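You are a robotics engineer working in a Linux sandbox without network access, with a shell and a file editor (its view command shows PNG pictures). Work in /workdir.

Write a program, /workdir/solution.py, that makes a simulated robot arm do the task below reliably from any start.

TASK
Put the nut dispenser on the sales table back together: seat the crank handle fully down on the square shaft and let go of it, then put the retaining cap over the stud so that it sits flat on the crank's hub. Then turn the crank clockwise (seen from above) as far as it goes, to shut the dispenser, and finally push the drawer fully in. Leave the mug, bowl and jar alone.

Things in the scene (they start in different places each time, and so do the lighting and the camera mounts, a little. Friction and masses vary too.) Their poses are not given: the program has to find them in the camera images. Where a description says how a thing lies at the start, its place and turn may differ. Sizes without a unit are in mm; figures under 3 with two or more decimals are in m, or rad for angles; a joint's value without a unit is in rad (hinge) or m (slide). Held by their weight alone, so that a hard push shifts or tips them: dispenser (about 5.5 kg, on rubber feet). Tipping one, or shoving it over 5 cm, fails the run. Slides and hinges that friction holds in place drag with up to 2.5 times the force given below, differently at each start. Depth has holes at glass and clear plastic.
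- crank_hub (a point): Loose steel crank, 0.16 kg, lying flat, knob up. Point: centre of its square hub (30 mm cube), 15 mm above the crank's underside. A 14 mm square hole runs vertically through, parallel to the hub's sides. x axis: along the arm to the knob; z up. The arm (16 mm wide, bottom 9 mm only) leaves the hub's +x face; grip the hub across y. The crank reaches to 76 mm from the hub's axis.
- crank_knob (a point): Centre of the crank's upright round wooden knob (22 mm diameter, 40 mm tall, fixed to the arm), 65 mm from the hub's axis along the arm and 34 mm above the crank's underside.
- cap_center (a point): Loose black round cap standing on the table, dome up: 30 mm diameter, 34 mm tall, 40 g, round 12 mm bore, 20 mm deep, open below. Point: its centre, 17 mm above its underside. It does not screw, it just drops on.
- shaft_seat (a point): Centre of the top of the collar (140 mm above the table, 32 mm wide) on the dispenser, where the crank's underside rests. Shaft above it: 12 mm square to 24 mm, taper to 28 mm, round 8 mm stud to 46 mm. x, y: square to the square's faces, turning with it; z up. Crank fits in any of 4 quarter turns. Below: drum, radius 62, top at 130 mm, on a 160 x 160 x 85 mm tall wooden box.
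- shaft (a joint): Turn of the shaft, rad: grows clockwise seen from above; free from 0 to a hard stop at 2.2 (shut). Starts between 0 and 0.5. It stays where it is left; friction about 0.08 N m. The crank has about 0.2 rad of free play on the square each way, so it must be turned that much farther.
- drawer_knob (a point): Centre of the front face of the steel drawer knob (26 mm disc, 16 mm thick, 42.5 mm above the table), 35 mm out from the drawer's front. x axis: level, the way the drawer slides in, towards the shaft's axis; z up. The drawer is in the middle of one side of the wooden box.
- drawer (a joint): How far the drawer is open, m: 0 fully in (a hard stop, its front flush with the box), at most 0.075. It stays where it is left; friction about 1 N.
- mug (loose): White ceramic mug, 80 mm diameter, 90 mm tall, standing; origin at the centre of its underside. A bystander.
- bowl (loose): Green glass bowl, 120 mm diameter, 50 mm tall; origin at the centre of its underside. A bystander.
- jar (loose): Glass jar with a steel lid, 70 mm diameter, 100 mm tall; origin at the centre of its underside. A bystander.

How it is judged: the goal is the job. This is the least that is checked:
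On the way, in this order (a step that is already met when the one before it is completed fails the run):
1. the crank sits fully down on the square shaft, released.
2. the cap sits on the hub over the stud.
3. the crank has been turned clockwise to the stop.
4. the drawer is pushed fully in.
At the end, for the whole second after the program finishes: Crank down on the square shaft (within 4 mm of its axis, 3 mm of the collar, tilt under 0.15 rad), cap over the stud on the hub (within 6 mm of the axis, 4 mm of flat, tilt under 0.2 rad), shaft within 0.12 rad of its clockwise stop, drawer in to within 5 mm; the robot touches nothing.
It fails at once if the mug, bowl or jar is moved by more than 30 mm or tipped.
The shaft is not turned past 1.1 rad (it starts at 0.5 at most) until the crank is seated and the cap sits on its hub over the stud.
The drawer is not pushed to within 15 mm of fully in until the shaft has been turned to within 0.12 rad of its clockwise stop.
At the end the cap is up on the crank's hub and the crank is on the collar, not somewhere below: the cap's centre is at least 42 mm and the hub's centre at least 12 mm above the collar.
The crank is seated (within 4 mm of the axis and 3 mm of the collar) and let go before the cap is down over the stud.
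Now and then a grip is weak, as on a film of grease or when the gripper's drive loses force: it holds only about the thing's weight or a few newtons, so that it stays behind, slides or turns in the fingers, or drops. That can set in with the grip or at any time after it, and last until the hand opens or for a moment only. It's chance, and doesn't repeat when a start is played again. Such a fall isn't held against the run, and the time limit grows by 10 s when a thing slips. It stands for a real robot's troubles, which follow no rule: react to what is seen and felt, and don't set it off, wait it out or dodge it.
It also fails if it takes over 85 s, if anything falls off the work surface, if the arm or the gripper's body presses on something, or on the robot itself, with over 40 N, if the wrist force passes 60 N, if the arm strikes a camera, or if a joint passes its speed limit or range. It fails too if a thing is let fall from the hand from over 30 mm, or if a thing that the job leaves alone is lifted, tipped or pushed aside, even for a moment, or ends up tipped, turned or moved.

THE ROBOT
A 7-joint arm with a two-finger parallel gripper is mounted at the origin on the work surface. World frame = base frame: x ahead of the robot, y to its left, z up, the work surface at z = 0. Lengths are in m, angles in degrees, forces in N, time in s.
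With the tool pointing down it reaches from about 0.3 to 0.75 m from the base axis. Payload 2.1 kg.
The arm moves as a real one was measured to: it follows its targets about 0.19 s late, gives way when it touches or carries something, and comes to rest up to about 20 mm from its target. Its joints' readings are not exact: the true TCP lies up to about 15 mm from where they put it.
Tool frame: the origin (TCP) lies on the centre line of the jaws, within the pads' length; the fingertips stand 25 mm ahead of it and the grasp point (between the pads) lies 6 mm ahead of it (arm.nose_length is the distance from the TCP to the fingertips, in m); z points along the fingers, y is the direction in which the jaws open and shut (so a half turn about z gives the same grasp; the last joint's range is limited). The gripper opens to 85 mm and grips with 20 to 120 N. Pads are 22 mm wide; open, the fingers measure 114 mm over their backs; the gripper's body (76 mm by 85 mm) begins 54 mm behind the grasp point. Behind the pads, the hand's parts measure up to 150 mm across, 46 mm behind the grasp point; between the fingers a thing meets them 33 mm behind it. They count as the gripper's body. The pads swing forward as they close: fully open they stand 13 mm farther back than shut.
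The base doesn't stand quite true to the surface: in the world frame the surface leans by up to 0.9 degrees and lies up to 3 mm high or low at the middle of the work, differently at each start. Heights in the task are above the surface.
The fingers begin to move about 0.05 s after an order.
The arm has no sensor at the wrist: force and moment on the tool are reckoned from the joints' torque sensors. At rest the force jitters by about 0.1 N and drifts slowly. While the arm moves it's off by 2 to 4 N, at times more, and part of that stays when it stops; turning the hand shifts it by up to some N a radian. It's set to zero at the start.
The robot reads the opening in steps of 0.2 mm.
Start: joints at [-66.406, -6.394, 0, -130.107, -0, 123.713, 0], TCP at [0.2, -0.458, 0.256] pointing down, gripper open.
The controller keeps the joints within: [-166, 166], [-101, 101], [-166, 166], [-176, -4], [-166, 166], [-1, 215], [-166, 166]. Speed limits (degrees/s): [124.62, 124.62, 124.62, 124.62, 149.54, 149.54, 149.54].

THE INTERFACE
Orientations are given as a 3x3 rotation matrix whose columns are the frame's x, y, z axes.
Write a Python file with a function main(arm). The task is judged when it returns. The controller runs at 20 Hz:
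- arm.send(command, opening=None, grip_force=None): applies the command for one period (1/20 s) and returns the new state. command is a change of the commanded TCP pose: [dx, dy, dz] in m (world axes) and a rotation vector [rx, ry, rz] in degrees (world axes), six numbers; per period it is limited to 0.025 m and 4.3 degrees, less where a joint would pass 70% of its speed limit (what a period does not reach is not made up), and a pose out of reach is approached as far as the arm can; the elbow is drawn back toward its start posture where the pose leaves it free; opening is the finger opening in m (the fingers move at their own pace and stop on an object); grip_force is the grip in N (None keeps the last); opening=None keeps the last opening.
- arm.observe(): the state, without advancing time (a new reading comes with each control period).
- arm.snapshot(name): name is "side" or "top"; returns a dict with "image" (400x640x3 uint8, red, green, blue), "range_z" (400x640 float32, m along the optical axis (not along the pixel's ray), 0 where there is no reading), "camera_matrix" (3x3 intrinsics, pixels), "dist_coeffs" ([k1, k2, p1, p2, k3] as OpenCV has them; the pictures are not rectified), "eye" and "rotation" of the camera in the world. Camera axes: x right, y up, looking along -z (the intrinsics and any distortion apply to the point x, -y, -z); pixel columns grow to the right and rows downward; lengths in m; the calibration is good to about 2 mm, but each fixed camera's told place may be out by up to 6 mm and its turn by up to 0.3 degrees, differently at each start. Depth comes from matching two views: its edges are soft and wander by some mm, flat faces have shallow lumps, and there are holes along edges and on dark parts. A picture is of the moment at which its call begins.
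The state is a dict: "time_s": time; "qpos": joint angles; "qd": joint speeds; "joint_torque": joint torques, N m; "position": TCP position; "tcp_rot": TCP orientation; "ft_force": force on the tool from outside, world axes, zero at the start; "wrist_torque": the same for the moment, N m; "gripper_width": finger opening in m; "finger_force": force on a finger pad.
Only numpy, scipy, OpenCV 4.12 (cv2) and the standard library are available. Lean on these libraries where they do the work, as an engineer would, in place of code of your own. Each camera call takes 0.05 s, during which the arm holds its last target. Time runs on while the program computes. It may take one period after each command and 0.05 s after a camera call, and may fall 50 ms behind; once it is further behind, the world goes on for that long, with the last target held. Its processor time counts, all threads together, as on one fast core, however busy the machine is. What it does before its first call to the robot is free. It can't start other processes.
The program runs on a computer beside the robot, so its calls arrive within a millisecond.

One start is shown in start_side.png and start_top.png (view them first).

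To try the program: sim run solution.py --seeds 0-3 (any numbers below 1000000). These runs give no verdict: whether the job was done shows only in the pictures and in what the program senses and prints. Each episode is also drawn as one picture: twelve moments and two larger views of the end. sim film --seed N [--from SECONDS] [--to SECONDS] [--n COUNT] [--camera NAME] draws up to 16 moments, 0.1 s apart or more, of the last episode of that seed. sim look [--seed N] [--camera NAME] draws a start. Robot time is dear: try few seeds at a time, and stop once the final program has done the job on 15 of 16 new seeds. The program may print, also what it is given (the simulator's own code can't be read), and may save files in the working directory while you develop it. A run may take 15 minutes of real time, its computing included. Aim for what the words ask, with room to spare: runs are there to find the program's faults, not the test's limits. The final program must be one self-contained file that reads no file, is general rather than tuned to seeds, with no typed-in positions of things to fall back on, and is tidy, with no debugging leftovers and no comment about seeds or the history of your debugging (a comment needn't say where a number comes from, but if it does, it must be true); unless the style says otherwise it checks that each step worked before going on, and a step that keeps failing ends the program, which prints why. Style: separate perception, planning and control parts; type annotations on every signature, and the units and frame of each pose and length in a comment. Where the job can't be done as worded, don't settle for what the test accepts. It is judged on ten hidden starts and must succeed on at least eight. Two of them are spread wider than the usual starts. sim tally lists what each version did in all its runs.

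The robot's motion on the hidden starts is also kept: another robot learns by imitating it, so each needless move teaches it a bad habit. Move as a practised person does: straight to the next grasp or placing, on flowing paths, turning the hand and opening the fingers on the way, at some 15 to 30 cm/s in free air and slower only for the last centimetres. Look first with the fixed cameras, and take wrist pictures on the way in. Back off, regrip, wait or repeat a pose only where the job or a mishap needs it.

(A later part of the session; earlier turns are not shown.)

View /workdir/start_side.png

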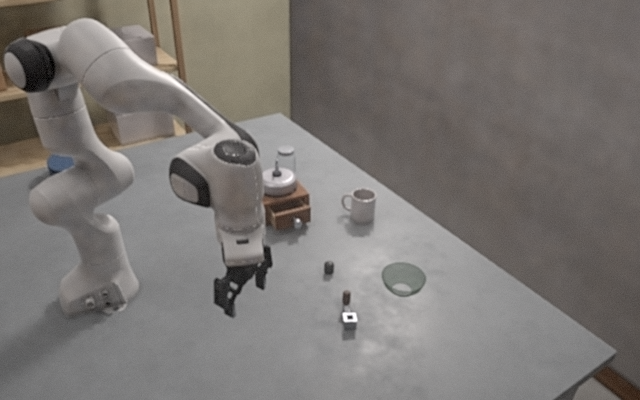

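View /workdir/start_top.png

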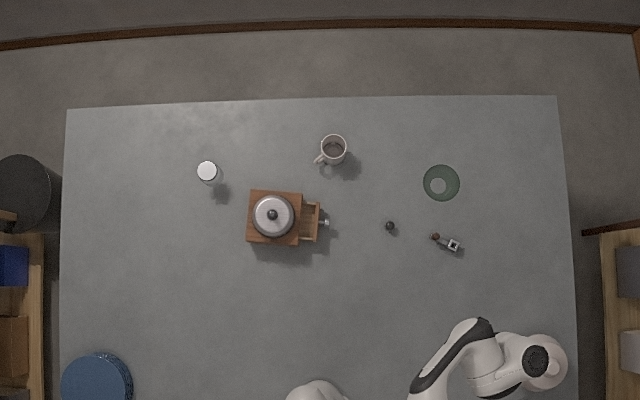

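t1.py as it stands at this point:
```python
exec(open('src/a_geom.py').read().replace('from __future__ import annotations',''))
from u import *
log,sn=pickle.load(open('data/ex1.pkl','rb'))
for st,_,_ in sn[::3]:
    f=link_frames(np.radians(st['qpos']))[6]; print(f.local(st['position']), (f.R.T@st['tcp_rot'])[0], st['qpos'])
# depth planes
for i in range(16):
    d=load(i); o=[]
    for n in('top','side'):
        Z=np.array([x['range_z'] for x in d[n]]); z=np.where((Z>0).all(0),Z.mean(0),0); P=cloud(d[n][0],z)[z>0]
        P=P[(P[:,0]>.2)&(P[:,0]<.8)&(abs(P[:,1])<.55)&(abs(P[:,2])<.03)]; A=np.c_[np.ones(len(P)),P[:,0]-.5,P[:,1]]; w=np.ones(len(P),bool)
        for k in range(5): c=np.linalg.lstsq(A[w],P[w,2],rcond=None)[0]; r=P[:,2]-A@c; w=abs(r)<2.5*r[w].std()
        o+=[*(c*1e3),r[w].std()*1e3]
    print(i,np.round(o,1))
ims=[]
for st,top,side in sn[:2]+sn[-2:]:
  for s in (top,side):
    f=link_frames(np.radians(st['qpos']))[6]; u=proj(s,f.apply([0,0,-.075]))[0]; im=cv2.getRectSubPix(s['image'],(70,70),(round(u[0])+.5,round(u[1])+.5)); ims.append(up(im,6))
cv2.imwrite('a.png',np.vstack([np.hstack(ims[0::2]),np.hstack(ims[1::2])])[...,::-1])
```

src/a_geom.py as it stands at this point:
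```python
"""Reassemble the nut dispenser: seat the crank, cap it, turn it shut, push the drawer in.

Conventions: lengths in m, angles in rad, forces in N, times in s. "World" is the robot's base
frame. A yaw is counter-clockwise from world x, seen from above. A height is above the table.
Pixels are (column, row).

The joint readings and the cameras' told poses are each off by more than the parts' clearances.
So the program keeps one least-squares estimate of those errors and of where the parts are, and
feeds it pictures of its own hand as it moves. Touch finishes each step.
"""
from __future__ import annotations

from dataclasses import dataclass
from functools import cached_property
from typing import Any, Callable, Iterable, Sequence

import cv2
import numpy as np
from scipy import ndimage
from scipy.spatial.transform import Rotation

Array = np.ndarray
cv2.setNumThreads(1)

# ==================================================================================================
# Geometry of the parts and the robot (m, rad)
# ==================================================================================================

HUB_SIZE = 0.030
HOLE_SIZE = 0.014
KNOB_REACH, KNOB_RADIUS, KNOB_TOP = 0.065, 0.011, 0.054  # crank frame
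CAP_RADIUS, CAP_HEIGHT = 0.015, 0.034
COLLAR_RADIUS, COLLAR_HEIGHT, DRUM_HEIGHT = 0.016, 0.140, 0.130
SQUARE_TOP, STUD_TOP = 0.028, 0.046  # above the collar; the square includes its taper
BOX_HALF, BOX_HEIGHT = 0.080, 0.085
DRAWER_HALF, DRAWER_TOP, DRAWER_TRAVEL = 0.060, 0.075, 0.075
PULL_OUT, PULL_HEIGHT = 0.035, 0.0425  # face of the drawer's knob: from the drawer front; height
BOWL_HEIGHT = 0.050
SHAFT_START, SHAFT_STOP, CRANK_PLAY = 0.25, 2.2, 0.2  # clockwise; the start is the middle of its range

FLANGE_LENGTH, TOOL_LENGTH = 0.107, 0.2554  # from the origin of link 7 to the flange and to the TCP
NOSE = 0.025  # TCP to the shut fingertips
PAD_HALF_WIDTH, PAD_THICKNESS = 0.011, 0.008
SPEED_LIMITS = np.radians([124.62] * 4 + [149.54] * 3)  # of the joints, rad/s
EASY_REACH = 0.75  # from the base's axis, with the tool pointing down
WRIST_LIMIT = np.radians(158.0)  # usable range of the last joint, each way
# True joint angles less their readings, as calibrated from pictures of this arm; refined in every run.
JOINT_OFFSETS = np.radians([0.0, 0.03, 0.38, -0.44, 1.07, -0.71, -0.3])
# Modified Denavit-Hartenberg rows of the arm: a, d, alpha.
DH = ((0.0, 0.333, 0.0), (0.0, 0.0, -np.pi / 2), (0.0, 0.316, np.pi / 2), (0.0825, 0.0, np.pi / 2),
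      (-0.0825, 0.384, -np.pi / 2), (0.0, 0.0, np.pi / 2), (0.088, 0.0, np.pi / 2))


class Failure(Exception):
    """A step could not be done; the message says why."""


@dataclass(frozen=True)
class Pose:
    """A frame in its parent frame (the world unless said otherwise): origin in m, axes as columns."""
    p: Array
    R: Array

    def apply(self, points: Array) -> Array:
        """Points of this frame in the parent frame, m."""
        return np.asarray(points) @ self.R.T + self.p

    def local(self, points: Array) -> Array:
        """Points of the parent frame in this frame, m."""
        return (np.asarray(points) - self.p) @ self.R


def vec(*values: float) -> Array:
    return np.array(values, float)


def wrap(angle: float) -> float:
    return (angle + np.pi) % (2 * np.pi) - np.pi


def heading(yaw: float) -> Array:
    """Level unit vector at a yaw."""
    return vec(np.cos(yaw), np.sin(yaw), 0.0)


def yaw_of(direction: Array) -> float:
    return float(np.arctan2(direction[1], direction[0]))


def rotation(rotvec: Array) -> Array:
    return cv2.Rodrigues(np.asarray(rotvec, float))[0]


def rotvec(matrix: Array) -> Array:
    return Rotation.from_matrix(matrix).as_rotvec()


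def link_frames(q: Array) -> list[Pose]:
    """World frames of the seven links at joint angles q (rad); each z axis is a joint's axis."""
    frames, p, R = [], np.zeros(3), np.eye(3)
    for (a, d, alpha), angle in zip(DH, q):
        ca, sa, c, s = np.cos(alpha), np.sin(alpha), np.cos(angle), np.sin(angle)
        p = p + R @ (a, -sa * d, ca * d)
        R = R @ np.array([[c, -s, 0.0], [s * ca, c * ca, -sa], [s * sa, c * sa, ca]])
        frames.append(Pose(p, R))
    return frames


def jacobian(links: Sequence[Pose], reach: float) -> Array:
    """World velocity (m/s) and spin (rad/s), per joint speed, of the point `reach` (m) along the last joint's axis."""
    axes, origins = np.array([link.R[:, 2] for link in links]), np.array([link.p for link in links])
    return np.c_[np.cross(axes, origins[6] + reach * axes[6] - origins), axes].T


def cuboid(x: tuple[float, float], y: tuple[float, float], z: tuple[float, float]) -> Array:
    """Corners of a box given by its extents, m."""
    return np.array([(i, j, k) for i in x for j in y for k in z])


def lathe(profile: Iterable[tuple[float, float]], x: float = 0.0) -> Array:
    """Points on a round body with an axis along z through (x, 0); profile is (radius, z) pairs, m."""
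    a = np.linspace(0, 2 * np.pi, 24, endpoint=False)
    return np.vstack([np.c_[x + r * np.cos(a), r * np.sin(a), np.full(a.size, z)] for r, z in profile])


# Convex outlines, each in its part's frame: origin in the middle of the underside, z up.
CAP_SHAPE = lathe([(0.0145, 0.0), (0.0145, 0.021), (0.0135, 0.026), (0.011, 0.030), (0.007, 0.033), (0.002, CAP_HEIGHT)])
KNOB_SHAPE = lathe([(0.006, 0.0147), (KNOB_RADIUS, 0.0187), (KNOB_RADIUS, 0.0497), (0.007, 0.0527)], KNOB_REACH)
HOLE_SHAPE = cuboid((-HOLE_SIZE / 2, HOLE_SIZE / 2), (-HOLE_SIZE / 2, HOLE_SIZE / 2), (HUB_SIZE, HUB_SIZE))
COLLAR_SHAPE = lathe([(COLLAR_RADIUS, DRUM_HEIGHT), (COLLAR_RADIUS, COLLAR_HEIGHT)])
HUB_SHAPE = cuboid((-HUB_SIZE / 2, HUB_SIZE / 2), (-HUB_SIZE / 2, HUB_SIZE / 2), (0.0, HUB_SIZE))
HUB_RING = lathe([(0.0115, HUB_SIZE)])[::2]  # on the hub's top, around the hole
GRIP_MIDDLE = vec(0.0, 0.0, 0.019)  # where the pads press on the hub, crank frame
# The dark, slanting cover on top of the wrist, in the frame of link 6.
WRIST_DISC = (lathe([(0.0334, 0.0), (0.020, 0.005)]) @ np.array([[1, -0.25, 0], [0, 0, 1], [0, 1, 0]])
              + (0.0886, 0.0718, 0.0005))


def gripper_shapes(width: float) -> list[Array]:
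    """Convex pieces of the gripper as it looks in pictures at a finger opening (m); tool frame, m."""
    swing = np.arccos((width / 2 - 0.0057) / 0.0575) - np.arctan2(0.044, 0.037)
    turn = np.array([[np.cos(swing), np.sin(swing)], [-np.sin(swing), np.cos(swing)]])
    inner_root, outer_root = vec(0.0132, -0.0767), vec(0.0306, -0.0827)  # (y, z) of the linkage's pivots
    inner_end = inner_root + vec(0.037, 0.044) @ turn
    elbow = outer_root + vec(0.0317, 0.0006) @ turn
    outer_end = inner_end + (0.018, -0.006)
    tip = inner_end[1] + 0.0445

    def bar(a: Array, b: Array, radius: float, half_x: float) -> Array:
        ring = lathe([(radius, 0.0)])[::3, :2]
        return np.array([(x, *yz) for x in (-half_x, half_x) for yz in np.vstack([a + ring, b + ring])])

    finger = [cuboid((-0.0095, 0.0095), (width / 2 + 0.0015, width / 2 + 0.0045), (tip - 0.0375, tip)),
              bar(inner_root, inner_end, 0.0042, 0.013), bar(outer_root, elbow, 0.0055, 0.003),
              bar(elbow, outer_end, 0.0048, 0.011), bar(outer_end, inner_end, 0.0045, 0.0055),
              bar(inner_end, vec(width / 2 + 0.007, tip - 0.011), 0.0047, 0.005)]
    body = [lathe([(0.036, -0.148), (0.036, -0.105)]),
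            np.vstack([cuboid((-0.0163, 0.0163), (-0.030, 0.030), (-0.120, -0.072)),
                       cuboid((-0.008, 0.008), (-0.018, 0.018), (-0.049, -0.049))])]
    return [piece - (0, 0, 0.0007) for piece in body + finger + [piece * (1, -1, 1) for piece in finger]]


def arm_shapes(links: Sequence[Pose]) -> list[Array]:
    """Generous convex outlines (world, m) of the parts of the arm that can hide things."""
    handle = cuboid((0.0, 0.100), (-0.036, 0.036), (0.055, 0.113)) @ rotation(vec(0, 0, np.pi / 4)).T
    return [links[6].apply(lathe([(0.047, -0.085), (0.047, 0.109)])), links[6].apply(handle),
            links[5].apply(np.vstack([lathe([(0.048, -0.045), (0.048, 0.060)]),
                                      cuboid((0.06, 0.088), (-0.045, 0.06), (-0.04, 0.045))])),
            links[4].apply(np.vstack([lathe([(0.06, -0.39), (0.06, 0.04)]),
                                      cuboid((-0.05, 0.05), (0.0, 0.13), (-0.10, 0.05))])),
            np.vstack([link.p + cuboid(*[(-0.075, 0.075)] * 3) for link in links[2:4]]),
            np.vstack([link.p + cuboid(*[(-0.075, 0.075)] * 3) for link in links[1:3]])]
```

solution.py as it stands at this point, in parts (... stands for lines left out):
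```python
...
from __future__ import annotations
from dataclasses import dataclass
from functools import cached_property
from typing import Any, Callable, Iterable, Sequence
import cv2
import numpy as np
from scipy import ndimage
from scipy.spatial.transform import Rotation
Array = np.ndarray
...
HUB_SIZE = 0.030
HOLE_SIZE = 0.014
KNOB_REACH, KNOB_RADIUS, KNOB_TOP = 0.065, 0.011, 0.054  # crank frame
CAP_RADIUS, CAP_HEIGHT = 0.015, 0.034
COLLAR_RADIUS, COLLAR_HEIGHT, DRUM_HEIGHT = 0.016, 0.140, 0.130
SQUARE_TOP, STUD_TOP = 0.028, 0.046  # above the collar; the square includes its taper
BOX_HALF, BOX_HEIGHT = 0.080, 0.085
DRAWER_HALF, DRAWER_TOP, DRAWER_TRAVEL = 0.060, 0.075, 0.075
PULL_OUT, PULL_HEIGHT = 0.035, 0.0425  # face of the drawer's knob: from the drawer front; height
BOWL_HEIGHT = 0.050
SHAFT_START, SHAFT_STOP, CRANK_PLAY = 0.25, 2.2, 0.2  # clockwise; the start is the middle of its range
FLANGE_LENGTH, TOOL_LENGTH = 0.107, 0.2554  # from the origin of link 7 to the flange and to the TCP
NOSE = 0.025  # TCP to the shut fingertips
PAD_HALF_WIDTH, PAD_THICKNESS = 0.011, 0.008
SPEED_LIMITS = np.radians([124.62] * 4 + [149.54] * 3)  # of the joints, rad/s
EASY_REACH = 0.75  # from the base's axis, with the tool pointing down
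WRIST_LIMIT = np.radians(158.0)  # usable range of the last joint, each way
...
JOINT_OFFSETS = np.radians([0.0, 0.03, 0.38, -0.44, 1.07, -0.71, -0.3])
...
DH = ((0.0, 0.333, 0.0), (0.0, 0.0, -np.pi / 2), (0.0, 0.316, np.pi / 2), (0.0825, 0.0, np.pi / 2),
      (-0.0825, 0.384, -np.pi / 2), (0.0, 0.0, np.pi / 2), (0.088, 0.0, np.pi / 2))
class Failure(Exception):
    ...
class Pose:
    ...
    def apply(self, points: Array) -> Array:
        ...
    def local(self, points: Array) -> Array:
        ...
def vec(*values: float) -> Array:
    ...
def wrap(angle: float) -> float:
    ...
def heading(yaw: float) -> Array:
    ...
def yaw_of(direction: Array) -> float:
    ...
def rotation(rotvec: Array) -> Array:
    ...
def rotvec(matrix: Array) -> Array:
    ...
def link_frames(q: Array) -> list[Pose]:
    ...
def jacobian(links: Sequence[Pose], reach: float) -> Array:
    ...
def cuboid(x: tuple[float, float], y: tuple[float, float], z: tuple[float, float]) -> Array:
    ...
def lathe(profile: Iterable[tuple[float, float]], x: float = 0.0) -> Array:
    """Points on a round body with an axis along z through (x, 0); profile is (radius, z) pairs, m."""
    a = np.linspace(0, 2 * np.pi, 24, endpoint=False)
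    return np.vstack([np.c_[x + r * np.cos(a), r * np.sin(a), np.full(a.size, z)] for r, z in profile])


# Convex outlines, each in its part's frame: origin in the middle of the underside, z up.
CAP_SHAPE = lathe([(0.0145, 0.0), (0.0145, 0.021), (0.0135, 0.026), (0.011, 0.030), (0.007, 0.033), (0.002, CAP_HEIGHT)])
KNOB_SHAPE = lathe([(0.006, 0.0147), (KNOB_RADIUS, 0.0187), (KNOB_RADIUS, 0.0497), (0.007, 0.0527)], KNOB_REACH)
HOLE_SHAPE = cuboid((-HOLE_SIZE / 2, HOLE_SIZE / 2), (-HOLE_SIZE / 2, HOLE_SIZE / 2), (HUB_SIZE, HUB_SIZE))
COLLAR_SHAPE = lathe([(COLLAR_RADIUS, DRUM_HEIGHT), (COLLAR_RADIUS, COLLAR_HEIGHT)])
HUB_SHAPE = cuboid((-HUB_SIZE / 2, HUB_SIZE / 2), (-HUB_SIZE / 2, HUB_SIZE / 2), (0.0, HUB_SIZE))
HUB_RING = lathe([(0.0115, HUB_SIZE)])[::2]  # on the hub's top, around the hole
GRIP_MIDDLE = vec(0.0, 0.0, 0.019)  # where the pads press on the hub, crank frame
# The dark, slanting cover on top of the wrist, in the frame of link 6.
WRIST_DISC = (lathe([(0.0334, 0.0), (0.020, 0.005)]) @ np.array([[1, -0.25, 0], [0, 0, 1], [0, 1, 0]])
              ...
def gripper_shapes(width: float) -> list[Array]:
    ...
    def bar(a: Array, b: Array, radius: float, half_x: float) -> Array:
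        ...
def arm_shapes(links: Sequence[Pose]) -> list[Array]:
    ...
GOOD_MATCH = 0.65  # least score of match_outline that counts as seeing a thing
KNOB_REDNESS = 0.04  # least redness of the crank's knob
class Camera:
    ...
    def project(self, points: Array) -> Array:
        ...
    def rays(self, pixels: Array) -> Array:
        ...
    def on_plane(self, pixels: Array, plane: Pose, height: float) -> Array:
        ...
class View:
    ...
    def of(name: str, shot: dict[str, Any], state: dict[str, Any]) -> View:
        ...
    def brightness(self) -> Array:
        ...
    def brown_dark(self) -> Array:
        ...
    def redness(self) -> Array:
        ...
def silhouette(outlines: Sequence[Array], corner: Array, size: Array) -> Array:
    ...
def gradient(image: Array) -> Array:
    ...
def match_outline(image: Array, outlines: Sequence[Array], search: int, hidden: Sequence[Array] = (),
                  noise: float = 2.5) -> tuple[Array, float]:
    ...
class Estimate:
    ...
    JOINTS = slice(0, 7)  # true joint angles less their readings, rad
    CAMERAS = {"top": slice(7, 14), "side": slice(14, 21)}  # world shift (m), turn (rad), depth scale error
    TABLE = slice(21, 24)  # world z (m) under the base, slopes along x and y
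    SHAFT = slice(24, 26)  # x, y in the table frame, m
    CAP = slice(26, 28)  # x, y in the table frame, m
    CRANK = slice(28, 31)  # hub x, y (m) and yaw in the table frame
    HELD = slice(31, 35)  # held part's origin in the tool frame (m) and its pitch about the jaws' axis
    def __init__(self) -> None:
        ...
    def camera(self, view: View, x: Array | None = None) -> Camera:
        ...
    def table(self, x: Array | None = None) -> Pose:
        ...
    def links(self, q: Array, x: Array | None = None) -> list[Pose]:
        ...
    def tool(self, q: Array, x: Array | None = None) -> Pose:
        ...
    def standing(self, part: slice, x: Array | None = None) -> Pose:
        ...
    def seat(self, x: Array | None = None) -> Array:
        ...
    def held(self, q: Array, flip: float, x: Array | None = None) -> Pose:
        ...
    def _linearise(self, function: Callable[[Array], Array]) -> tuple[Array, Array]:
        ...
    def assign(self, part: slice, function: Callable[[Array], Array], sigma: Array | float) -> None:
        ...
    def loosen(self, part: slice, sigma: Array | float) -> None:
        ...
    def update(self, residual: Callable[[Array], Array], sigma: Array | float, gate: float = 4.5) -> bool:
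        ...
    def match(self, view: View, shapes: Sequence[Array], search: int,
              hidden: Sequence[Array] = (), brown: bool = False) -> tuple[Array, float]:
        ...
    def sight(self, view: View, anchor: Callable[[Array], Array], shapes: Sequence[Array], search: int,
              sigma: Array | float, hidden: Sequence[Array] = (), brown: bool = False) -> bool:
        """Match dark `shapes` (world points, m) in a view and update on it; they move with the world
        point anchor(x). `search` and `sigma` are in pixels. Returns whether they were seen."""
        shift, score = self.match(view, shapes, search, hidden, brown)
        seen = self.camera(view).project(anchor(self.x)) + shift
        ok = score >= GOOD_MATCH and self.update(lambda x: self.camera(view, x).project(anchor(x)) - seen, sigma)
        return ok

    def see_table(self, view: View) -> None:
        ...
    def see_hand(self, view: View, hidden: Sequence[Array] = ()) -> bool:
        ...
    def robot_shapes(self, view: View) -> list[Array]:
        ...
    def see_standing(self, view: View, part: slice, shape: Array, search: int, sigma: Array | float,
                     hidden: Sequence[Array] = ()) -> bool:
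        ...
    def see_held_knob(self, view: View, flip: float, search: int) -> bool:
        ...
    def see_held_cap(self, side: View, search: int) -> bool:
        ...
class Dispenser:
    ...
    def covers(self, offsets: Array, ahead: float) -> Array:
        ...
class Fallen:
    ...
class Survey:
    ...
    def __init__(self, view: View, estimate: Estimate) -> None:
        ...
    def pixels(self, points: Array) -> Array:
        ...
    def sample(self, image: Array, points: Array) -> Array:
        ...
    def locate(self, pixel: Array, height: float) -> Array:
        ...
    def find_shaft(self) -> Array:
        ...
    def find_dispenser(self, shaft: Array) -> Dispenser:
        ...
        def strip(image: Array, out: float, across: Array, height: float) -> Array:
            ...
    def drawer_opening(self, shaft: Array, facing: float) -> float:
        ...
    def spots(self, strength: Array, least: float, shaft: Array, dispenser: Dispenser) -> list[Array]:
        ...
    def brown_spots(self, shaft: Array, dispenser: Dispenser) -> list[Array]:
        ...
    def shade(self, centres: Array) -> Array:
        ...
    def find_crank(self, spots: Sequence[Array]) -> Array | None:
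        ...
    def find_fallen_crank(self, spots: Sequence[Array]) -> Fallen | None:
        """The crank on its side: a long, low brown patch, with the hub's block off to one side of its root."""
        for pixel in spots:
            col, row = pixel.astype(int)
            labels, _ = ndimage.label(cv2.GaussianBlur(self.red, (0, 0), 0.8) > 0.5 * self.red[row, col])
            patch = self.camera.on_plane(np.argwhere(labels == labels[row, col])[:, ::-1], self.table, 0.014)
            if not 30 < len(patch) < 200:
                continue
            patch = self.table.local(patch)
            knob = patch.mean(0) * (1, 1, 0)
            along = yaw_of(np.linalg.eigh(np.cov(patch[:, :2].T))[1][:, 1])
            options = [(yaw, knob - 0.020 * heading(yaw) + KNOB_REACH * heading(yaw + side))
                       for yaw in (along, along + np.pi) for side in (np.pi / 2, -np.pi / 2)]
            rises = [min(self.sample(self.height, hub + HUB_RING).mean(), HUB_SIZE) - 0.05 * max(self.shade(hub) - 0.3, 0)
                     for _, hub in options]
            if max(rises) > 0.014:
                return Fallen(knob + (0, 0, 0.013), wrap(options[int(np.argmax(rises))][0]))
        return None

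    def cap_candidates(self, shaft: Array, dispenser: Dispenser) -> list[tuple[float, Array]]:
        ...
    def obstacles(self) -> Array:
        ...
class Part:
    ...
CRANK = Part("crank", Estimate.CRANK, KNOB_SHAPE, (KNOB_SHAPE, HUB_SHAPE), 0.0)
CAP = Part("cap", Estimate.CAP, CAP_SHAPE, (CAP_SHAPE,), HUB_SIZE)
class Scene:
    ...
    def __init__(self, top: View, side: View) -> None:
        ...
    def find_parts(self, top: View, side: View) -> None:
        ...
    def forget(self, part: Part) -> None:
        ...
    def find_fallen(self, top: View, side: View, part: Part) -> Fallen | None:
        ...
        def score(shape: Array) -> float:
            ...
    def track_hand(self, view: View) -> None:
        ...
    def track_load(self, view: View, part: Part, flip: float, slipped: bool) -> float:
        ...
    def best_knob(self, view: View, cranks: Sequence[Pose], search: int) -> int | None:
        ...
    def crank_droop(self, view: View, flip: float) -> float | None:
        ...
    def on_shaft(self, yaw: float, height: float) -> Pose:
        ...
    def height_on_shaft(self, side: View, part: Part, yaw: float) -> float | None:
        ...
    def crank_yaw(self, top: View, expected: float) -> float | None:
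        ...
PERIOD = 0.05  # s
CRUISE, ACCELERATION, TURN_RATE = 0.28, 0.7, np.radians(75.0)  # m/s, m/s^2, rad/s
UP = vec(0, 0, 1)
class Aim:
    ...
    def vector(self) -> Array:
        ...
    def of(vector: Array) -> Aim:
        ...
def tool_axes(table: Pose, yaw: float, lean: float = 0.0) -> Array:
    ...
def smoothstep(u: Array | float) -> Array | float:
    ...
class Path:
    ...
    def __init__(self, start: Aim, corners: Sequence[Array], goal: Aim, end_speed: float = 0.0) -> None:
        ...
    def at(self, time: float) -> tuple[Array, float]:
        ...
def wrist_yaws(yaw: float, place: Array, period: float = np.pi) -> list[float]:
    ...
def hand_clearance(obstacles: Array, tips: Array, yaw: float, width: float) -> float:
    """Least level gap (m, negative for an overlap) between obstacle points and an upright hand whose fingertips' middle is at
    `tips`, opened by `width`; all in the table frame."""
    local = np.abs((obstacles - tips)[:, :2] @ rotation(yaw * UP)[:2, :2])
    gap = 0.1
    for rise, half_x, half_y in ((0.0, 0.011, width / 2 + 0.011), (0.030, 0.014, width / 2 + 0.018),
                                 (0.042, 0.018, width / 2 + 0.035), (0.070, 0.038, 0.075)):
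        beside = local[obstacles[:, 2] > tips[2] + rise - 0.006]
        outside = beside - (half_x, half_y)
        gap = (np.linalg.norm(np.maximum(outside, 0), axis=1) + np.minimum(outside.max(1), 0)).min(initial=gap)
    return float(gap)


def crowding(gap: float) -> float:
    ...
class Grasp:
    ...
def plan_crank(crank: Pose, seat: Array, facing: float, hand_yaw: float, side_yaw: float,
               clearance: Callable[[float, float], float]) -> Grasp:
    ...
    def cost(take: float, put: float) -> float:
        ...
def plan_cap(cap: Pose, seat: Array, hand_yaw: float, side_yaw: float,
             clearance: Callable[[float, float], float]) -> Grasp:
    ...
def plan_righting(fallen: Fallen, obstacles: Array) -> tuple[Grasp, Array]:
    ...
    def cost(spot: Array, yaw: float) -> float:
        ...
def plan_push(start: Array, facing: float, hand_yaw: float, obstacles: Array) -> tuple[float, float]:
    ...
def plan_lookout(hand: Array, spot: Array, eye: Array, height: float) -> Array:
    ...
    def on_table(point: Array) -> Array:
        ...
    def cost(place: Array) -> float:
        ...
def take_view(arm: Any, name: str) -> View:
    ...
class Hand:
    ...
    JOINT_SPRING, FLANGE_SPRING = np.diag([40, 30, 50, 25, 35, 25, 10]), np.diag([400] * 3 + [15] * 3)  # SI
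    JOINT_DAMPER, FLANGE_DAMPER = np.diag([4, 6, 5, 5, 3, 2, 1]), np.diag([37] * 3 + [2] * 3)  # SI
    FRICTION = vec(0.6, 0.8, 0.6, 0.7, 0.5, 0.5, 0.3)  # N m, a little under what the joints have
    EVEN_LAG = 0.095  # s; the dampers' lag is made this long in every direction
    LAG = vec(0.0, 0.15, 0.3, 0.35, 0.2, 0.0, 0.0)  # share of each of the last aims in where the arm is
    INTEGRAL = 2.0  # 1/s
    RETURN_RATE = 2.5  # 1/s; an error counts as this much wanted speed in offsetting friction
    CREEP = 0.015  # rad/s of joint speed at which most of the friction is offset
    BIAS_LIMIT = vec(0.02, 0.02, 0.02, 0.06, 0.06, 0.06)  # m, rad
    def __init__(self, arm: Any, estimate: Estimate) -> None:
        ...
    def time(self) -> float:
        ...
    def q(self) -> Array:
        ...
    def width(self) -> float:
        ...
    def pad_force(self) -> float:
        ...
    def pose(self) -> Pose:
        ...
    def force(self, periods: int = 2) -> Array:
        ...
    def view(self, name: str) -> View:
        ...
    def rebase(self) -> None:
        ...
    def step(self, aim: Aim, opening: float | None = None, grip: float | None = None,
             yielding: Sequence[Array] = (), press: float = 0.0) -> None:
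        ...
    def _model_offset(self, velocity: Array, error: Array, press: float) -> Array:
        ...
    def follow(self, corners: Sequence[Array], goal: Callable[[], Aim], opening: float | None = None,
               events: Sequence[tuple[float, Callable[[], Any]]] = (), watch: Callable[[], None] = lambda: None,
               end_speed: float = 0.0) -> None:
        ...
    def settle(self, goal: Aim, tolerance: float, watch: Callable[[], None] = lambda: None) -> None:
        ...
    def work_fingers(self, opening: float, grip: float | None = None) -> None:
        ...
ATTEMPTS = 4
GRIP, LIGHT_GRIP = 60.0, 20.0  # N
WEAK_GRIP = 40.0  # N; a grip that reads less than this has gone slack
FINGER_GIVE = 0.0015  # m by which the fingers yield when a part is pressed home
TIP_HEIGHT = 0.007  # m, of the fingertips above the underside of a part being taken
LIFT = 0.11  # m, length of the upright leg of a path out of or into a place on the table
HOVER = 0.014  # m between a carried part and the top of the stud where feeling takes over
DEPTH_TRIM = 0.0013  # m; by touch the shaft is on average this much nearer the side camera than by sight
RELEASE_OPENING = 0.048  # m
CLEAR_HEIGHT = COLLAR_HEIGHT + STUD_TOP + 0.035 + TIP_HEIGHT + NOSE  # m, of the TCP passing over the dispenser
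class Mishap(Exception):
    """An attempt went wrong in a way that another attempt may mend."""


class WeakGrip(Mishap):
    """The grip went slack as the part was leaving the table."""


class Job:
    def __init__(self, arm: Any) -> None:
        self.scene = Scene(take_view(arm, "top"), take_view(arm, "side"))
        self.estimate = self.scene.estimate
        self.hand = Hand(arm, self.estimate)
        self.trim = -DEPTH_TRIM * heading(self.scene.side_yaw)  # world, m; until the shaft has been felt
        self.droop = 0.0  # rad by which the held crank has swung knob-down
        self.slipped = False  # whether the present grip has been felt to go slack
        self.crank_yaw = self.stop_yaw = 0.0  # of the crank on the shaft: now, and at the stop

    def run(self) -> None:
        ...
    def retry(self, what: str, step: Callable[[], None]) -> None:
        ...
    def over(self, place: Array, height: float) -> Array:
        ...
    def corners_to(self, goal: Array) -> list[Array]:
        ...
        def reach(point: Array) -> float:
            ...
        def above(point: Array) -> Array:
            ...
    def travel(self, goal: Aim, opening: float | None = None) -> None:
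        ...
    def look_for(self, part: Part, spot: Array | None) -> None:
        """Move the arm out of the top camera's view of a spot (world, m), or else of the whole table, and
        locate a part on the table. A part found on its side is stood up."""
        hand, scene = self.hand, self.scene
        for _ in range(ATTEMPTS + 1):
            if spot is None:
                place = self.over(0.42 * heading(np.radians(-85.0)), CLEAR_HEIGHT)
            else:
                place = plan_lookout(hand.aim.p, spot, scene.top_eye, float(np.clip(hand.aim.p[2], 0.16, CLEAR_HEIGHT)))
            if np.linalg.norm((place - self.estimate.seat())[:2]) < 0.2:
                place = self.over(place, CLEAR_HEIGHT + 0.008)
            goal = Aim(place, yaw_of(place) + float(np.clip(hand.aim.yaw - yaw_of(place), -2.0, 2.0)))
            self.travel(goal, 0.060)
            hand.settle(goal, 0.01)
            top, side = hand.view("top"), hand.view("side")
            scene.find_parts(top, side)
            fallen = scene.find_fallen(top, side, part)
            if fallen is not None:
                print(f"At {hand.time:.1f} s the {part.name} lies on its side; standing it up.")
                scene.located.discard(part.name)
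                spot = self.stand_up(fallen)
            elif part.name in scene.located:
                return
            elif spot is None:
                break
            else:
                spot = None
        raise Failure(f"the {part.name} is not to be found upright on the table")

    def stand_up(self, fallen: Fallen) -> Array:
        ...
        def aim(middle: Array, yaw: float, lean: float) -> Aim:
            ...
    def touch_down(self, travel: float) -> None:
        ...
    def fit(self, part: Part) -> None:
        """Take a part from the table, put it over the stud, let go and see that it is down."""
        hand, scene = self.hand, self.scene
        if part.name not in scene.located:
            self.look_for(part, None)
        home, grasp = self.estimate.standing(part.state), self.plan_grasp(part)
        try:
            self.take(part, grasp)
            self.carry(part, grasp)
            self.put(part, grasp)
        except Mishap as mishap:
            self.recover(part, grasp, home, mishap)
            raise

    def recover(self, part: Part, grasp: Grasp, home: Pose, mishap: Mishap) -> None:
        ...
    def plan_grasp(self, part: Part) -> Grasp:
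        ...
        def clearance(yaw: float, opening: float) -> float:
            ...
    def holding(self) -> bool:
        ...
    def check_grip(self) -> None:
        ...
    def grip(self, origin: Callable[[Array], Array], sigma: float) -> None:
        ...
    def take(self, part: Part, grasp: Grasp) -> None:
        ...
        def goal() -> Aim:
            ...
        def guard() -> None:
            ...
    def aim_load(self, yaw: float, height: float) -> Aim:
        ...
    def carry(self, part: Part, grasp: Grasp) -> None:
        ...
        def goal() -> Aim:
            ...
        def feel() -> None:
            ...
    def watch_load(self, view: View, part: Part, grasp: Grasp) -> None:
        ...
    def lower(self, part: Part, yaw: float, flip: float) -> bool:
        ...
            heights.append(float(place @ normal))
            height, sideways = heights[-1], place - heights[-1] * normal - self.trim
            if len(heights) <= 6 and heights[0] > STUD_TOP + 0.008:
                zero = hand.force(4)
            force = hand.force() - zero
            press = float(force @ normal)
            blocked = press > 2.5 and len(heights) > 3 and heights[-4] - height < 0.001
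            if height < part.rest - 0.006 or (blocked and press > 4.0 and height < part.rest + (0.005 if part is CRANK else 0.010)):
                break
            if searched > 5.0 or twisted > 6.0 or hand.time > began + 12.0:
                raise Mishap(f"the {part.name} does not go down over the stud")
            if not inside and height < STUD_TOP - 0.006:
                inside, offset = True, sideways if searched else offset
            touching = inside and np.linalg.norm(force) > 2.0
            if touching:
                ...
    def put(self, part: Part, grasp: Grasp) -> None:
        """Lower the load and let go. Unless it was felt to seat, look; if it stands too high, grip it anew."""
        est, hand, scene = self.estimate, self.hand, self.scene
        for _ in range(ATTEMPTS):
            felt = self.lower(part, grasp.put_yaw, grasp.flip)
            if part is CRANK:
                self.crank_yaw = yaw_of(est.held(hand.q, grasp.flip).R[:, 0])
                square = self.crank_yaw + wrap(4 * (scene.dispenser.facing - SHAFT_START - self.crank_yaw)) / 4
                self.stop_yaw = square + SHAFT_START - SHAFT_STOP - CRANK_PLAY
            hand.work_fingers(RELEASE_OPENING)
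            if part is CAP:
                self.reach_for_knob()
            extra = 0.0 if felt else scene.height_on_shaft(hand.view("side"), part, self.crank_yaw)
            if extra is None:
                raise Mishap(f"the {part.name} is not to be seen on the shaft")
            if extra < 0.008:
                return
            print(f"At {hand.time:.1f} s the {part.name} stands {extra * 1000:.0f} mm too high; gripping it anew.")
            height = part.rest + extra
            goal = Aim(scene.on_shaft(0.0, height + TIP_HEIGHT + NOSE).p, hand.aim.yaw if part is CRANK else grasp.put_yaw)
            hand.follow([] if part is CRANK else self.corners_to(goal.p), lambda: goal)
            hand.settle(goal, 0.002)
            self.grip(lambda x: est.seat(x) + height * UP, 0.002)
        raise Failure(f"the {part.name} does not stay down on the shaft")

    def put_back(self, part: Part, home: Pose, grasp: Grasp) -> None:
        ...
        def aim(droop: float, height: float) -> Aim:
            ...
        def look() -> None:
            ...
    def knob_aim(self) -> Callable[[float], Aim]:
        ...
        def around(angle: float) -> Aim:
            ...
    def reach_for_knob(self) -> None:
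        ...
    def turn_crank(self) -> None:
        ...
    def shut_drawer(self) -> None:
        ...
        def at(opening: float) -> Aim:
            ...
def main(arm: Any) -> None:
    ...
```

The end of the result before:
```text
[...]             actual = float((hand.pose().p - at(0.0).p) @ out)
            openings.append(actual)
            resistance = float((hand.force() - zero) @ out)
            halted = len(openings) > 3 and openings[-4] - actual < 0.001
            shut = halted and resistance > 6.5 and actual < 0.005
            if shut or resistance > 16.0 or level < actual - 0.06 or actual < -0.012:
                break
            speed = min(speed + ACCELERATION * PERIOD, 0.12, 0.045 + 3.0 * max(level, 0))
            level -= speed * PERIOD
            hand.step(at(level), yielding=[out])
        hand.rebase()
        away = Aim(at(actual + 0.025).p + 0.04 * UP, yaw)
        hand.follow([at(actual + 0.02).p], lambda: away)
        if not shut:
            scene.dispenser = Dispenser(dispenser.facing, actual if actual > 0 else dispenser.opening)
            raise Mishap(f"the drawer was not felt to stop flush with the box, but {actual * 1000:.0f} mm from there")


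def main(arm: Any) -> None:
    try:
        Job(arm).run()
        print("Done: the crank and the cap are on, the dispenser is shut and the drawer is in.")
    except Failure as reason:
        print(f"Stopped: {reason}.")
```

```bash
cd /workdir && cat ed.py; cat build.py; grep -n "DBG" src/*.py | cut -c1-200; sed -n 285,346p solution.py; grep -n -A4 "ok = score" src/b_perc.py; python3 -m pyflakes solution.py 2>&1 | head
```

```text
def sub(f,*pairs):
    s=open(f).read()
    for a,b in zip(pairs[::2],pairs[1::2]):
        if isinstance(a,tuple): i=s.index(a[0]); j=s.index(a[1],i); s=s[:i]+b+s[j:]
        else: assert a in s,a; s=s.replace(a,b)
    open(f,'w').write(s)
import glob,re
src=''.join(open(f).read() for f in sorted(glob.glob('src/*.py')))
open('solution.py','w').write(''.join(l for l in src.splitlines(True) if '#DBG' not in l))
open('devrun.py','w').write(src.replace('def main(','def main0(')+'''
import pickle,time as _t,traceback
np.set_printoptions(precision=4,suppress=True,linewidth=170)
_R=dict(log=[],dbg=[],trace=[],snap=[],notes=[])
def DBG(est,view,anchor,shapes,hidden,camera,shift,score,ok,seen): _R['dbg'].append((len(_R['snap']),view.name,shapes,(camera.pose.p,camera.pose.R),shift.copy(),score,ok,view.q,seen))
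def LOG(h,true,err): _R['log'].append((h.state,h.aim.vector(),true.p,err,h.bias.copy()))
def NOTE(j,*a): print(f'{j.hand.time:5.1f}',*[round(x,4) if isinstance(x,float) else x for x in a]); _R['notes'].append((j.hand.time,a[0],j.estimate.x.copy(),j.hand.q))
def TRACE(j,*a): _R['trace'].append((j.hand.time,*a))
class _A:
    def __init__(s,a): s.a=a; s.observe=a.observe; s.n=0; s.tg=None; s.o=None; s.done=False
    def send(s,c,o=None,g=None):
        import os,json
        if not hasattr(s,'inj'): s.inj=json.load(open('inj.json')) if os.path.exists('inj.json') else None
        t=s.a.observe()['time_s']
        if o==0.0 and s.o!=0.0: s.n+=1; s.tg=t
        if o is not None: s.o=o
        if s.inj and s.n==s.inj[0] and s.o==0.0: o=s.inj[3] if s.inj[1]<t-s.tg<s.inj[2] else 0.0
        return s.a.send(c,o,g)
    def snapshot(s,n):
        st=s.a.observe(); r=s.a.snapshot(n); _R['snap'].append((n,st,r if n=='top' or len(_R['snap'])<2 else {**r,'range_z':None})); return r
def main(arm):
    _R.update({k:[] for k in _R})
    try: main0(_A(arm))
    except Exception: print(traceback.format_exc()[-900:])
    finally:
        fn=f'data/r{_t.time()%1e5:.2f}.pkl'; _R['snap']=_R['snap'][:52]; pickle.dump(_R,open(fn,'wb')); print(fn)
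''')
src/b_perc.py:214:        camera = self.camera(view)  #DBG
src/b_perc.py:217:        DBG(self, view, anchor, shapes, hidden, camera, shift, score, ok, seen)  #DBG
src/b_perc.py:406:                    self.dbg = score.max()  #DBG
src/b_perc.py:502:        self.dbg2 = [c[0] for c in sorted(caps)[::-1]], sorted(caps)[::-1], getattr(survey, 'dbg', 0)  #DBG
src/b_perc.py:535:        self.dbg = (score(CAP_SHAPE), np.round(scores, 2))  #DBG
src/b_perc.py:607:            DBG(est, side, None, [mark], (), est.camera(side), shift, score, score >= GOOD_MATCH, None)  #DBG
src/d_ctrl.py:111:        LOG(self, true, error)  #DBG
src/e_task.py:36:        NOTE(self, 'survey', round(self.scene.dispenser.facing, 2), self.scene.dispenser.opening, self.estimate.x[24:31])  #DBG
src/e_task.py:100:            NOTE(self, 'look', scene.located, fallen, getattr(scene, 'dbg', None))  #DBG
src/e_task.py:148:        NOTE(self, 'touch', depth, hand.pose().p, hand.width)  #DBG
src/e_task.py:213:        NOTE(self, 'grip', hand.width, est.tool(q).local(origin(est.x)))  #DBG
src/e_task.py:299:                NOTE(self, 'inside', sideways, searched)  #DBG
src/e_task.py:323:            TRACE(self, place, force, blocked)  #DBG
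src/e_task.py:324:        NOTE(self, 'down', 'SLIPPED' * self.slipped, place - part.rest * normal, 'search', searched, 'twist', twisted, 'held', est.x[est.HELD])  #DBG
src/e_task.py:348:            NOTE(self, 'extra', extra)  #DBG
src/e_task.py:376:        NOTE(self, 'put_back', droop)  #DBG
src/e_task.py:414:            TRACE(self, vec(angle - stop, actual - stop, 0) / 100, vec(hand.pad_force, 0, 0), 0)  #DBG
src/e_task.py:423:        NOTE(self, 'stop', actual - stop, angle - stop, hand.pad_force)  #DBG
src/e_task.py:462:            TRACE(self, vec(level, actual, 0) / 5, vec(resistance, *(hand.force() - zero)[1:]), 0)  #DBG
src/e_task.py:470:        NOTE(self, 'shut', actual, level, resistance, yaw - dispenser.facing, height)  #DBG
src/e_task.py:477:        hand.view("top"), hand.view("side")  #DBG
        edges /= np.sqrt(cv2.GaussianBlur((edges ** 2).sum(2), (0, 0), 2.0) + noise ** 2)[..., None]
        scores = cv2.matchTemplate(edges, model, cv2.TM_CCORR) / max(np.linalg.norm(model, axis=2).sum(), 1.0)
        row, col = np.add(np.unravel_index(scores[1:-1, 1:-1].argmax(), (2 * reach + 1,) * 2), 1)
        score = float(scores[row, col])
        for axis, (at, (a, b, c)) in enumerate(((col, scores[row, col - 1:col + 2]),
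                                                (row, scores[row - 1:row + 2, col]))):
            shift[axis] += at - reach - 1 + np.clip((c - a) / (2 * max(2 * b - a - c, 1e-6)), -1, 1)
    return shift, score


# ==================================================================================================
# Perception: one estimate of the robot's errors, the cameras' errors and the parts' places
# ==================================================================================================

class Estimate:
    """Extended Kalman filter. Each method that takes `x` works on any candidate state vector."""

    JOINTS = slice(0, 7)  # true joint angles less their readings, rad
    CAMERAS = {"top": slice(7, 14), "side": slice(14, 21)}  # world shift (m), turn (rad), depth scale error
    TABLE = slice(21, 24)  # world z (m) under the base, slopes along x and y
    SHAFT = slice(24, 26)  # x, y in the table frame, m
    CAP = slice(26, 28)  # x, y in the table frame, m
    CRANK = slice(28, 31)  # hub x, y (m) and yaw in the table frame
    HELD = slice(31, 35)  # held part's origin in the tool frame (m) and its pitch about the jaws' axis

    def __init__(self) -> None:
        camera = [0.0035] * 3 + [0.0025] * 3 + [0.0025]
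        self.x = np.zeros(35)
        self.x[self.JOINTS] = JOINT_OFFSETS
        self.P = np.diag(np.square([0.003] * 7 + 2 * camera + [0.01, 0.012, 0.012] + [0.0] * 11))

    def camera(self, view: View, x: Array | None = None) -> Camera:
        error = (self.x if x is None else x)[self.CAMERAS[view.name]]
        told = view.told
        return Camera(Pose(told.pose.p + error[:3], rotation(error[3:6]) @ told.pose.R), told.matrix, told.distortion)

    def table(self, x: Array | None = None) -> Pose:
        """World pose of the table frame: the base frame laid true on the surface."""
        z, slope_x, slope_y = (self.x if x is None else x)[self.TABLE]
        return Pose(vec(0, 0, z), rotation(vec(slope_y, -slope_x, 0)))

    def links(self, q: Array, x: Array | None = None) -> list[Pose]:
        return link_frames(q + (self.x if x is None else x)[self.JOINTS])

    def tool(self, q: Array, x: Array | None = None) -> Pose:
        """True world pose of the TCP at joint readings q (rad)."""
        last = self.links(q, x)[6]
        return Pose(last.apply(vec(0, 0, TOOL_LENGTH)), last.R)

    def standing(self, part: slice, x: Array | None = None) -> Pose:
        """World pose of SHAFT (its foot on the table), CAP or CRANK as it stands on the table."""
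        values, table = (self.x if x is None else x)[part], self.table(x)
        return Pose(table.apply(vec(*values[:2], 0)), table.R @ rotation(vec(0, 0, values[2:].sum())))

    def seat(self, x: Array | None = None) -> Array:
        """World point in the middle of the collar's top, m."""
        return self.standing(self.SHAFT, x).apply(vec(0, 0, COLLAR_HEIGHT))

    def held(self, q: Array, flip: float, x: Array | None = None) -> Pose:
        """World pose of the held part, whose x axis lies along `flip` (1 or -1) times the tool's."""
        values, tool = (self.x if x is None else x)[self.HELD], self.tool(q, x)
        return Pose(tool.apply(values[:3]), tool.R @ rotation(vec(0, values[3], 0)) * (flip, -flip, -1))
216:        ok = score >= GOOD_MATCH and self.update(lambda x: self.camera(view, x).project(anchor(x)) - seen, sigma)
217-        DBG(self, view, anchor, shapes, hidden, camera, shift, score, ok, seen)  #DBG
218-        return ok
219-
220-    def see_table(self, view: View) -> None:
solution.py:1285:9: local variable 'hand' is assigned to but never used
```

```bash
cd /workdir && cat > e99.py <<'E'
from ed import sub
sub('src/a_geom.py','CAP_SHAPE = lathe([(0.0145, 0.0), (0.0145, 0.021), (0.0135, 0.026), (0.011, 0.030), (0.007, 0.033), (0.002, CAP_HEIGHT)])',
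 'CAP_SHAPE = lathe([(0.0145, 0.0), (0.0145, 0.021), (0.0135, 0.026), (0.011, 0.030), (0.007, 0.033),\n                   (0.002, CAP_HEIGHT)])')
sub('src/b_perc.py','''            rises = [min(self.sample(self.height, hub + HUB_RING).mean(), HUB_SIZE) - 0.05 * max(self.shade(hub) - 0.3, 0)
                     for _, hub in options]''','''            rises = [min(self.sample(self.height, hub + HUB_RING).mean(), HUB_SIZE)
                     - 0.05 * max(self.shade(hub) - 0.3, 0) for _, hub in options]''',
'''        ok = score >= GOOD_MATCH and self.update(lambda x: self.camera(view, x).project(anchor(x)) - seen, sigma)
        DBG(self, view, anchor, shapes, hidden, camera, shift, score, ok, seen)  #DBG
        return ok
''','''        DBG(self, view, anchor, shapes, hidden, camera, shift, score, score >= GOOD_MATCH, seen)  #DBG
        return score >= GOOD_MATCH and self.update(lambda x: self.camera(view, x).project(anchor(x)) - seen, sigma)
''')
sub('src/c_plan.py',('    """Least level gap (m, neg','    local = np.abs((obst'),'''    """Least level gap (m, negative for an overlap) between obstacle points and an upright hand whose
    fingertips' middle is at `tips`, opened by `width`; all in the table frame."""
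''')
sub('src/e_task.py','''        hand, scene = self.hand, self.scene
        if part.name not in scene.located:
''','''        if part.name not in self.scene.located:
''',
'''            if height < part.rest - 0.006 or (blocked and press > 4.0 and height < part.rest + (0.005 if part is CRANK else 0.010)):
''','''            home = blocked and press > 4.0 and height < part.rest + (0.005 if part is CRANK else 0.010)
            if home or height < part.rest - 0.006:
''',
'''            goal = Aim(scene.on_shaft(0.0, height + TIP_HEIGHT + NOSE).p, hand.aim.yaw if part is CRANK else grasp.put_yaw)
''','''            goal = Aim(scene.on_shaft(0.0, height + TIP_HEIGHT + NOSE).p,
                       hand.aim.yaw if part is CRANK else grasp.put_yaw)
''',
'''class Job:
    def __init__''','''class Job:
    """The four steps, each checked and tried again if it goes wrong."""

    def __init__''')
E
python3 e99.py && python3 build.py && python3 -m pyflakes solution.py; awk 'length>120' solution.py; grep -n -i "dbg\|seed\|NOTE(\|TRACE" solution.py
python3 - <<'E'
import ast,re
s=open('/workdir/solution.py').read();t=ast.parse(s)
for n in ast.walk(t):
    if isinstance(n,ast.FunctionDef):
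        if n.returns is None or any(a.annotation is None and a.arg!='self' for a in n.args.args): print('ann',n.name)
        if len(re.findall(r'\b'+n.name+r'\b',s))<2: print('unused',n.name)
for w in set(re.findall(r'\b[A-Z][A-Z_]{2,}\b',s)):
    if len(re.findall(r'\b'+w+r'\b',s))<2: print('unused',w)
E
ls inj.json; sim run solution.py --seeds 200-203
```

```text
unused main
unused PAD_THICKNESS
unused INTER_AREA
unused TM_CCORR
seed 200: ran (27.14 s, 0.14 s of it while the program computed)
  peaks (forces smoothed over 0.04 s; joint_speed as a share of its limit): {'wrist_N': 9.11, 'joint_speed': 0.45}
  printed:
    Done: the crank and the cap are on, the dispenser is shut and the drawer is in.
seed 201: ran (25.72 s, 0.12 s of it while the program computed)
  peaks (forces smoothed over 0.04 s; joint_speed as a share of its limit): {'wrist_N': 9.98, 'joint_speed': 0.46}
  printed:
    Done: the crank and the cap are on, the dispenser is shut and the drawer is in.
seed 202: ran (26.71 s, 0.16 s of it while the program computed)
  peaks (forces smoothed over 0.04 s; joint_speed as a share of its limit): {'wrist_N': 8.85, 'joint_speed': 0.46}
  printed:
    Done: the crank and the cap are on, the dispenser is shut and the drawer is in.
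seed 203: ran (25.57 s, 0.12 s of it while the program computed)
  peaks (forces smoothed over 0.04 s; joint_speed as a share of its limit): {'wrist_N': 8.25, 'joint_speed': 0.44}
  printed:
    Done: the crank and the cap are on, the dispenser is shut and the drawer is in.
seed 200 drawn, picture: /workdir/pics/film_129_200.png
seed 201 drawn, picture: /workdir/pics/film_129_201.png
seed 202 drawn, picture: /workdir/pics/film_129_202.png
seed 203 drawn, picture: /workdir/pics/film_129_203.png
4 run
ls: cannot access 'inj.json': No such file or directory
```

```bash
cd /workdir && python3 -c "
from ed import sub
sub('src/a_geom.py','PAD_HALF_WIDTH, PAD_THICKNESS = 0.011, 0.008','PAD_HALF_WIDTH = 0.011')" && python3 build.py && python3 -c "
import cv2;print(cv2.imread('pics/film_129_200.png').shape)"
```

View /workdir/pics/film_129_200.png

```text
(1125, 1200, 3)
```

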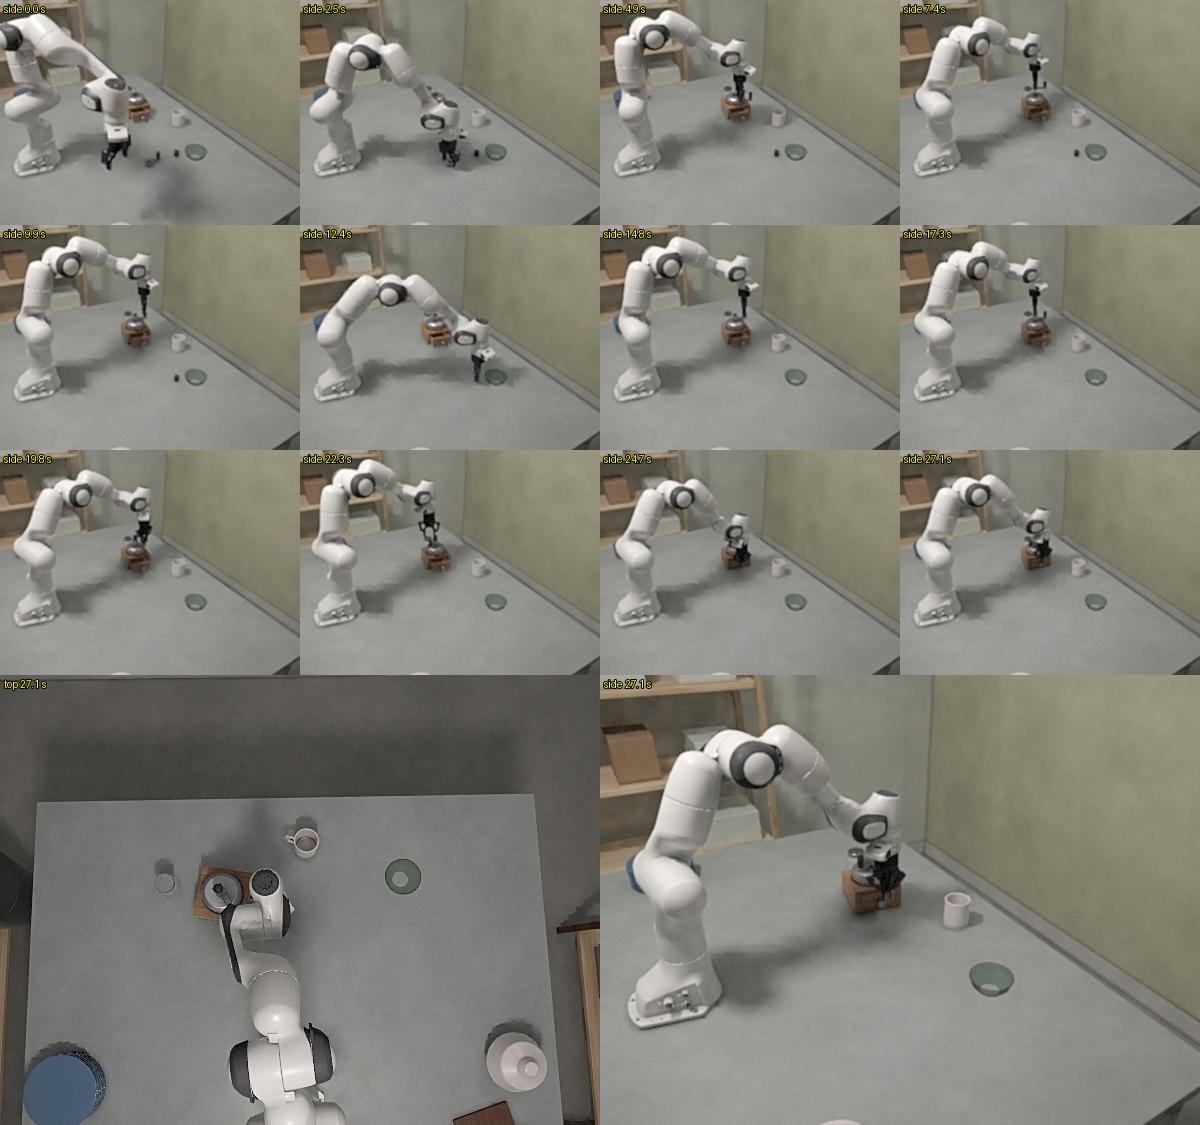

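```bash
cd /workdir && md5sum solution.py && sim run solution.py --seeds 204-209 | grep -v drawn
```

```text
f961396e67c622aa13d5a59d68c35d3f  solution.py
seed 204: ran (27.16 s, 0.11 s of it while the program computed)
  peaks (forces smoothed over 0.04 s; joint_speed as a share of its limit): {'wrist_N': 9.22, 'joint_speed': 0.47}
  printed:
    Done: the crank and the cap are on, the dispenser is shut and the drawer is in.
seed 205: ran (27.27 s, 0.12 s of it while the program computed)
  peaks (forces smoothed over 0.04 s; joint_speed as a share of its limit): {'wrist_N': 8.27, 'joint_speed': 0.5}
  printed:
    Done: the crank and the cap are on, the dispenser is shut and the drawer is in.
seed 206: ran (26.31 s, 0.11 s of it while the program computed)
  peaks (forces smoothed over 0.04 s; joint_speed as a share of its limit): {'wrist_N': 9.55, 'joint_speed': 0.5}
  printed:
    Done: the crank and the cap are on, the dispenser is shut and the drawer is in.
seed 207: ran (27.5 s, 0.1 s of it while the program computed)
  peaks (forces smoothed over 0.04 s; joint_speed as a share of its limit): {'wrist_N': 9.32, 'joint_speed': 0.54}
  printed:
    Done: the crank and the cap are on, the dispenser is shut and the drawer is in.
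seed 208: ran (26.12 s, 0.12 s of it while the program computed)
  peaks (forces smoothed over 0.04 s; joint_speed as a share of its limit): {'wrist_N': 8.81, 'joint_speed': 0.46}
  printed:
    Done: the crank and the cap are on, the dispenser is shut and the drawer is in.
seed 209: ran (25.85 s, 0.1 s of it while the program computed)
  peaks (forces smoothed over 0.04 s; joint_speed as a share of its limit): {'wrist_N': 9.92, 'joint_speed': 0.47}
  printed:
    Done: the crank and the cap are on, the dispenser is shut and the drawer is in.
6 run
```

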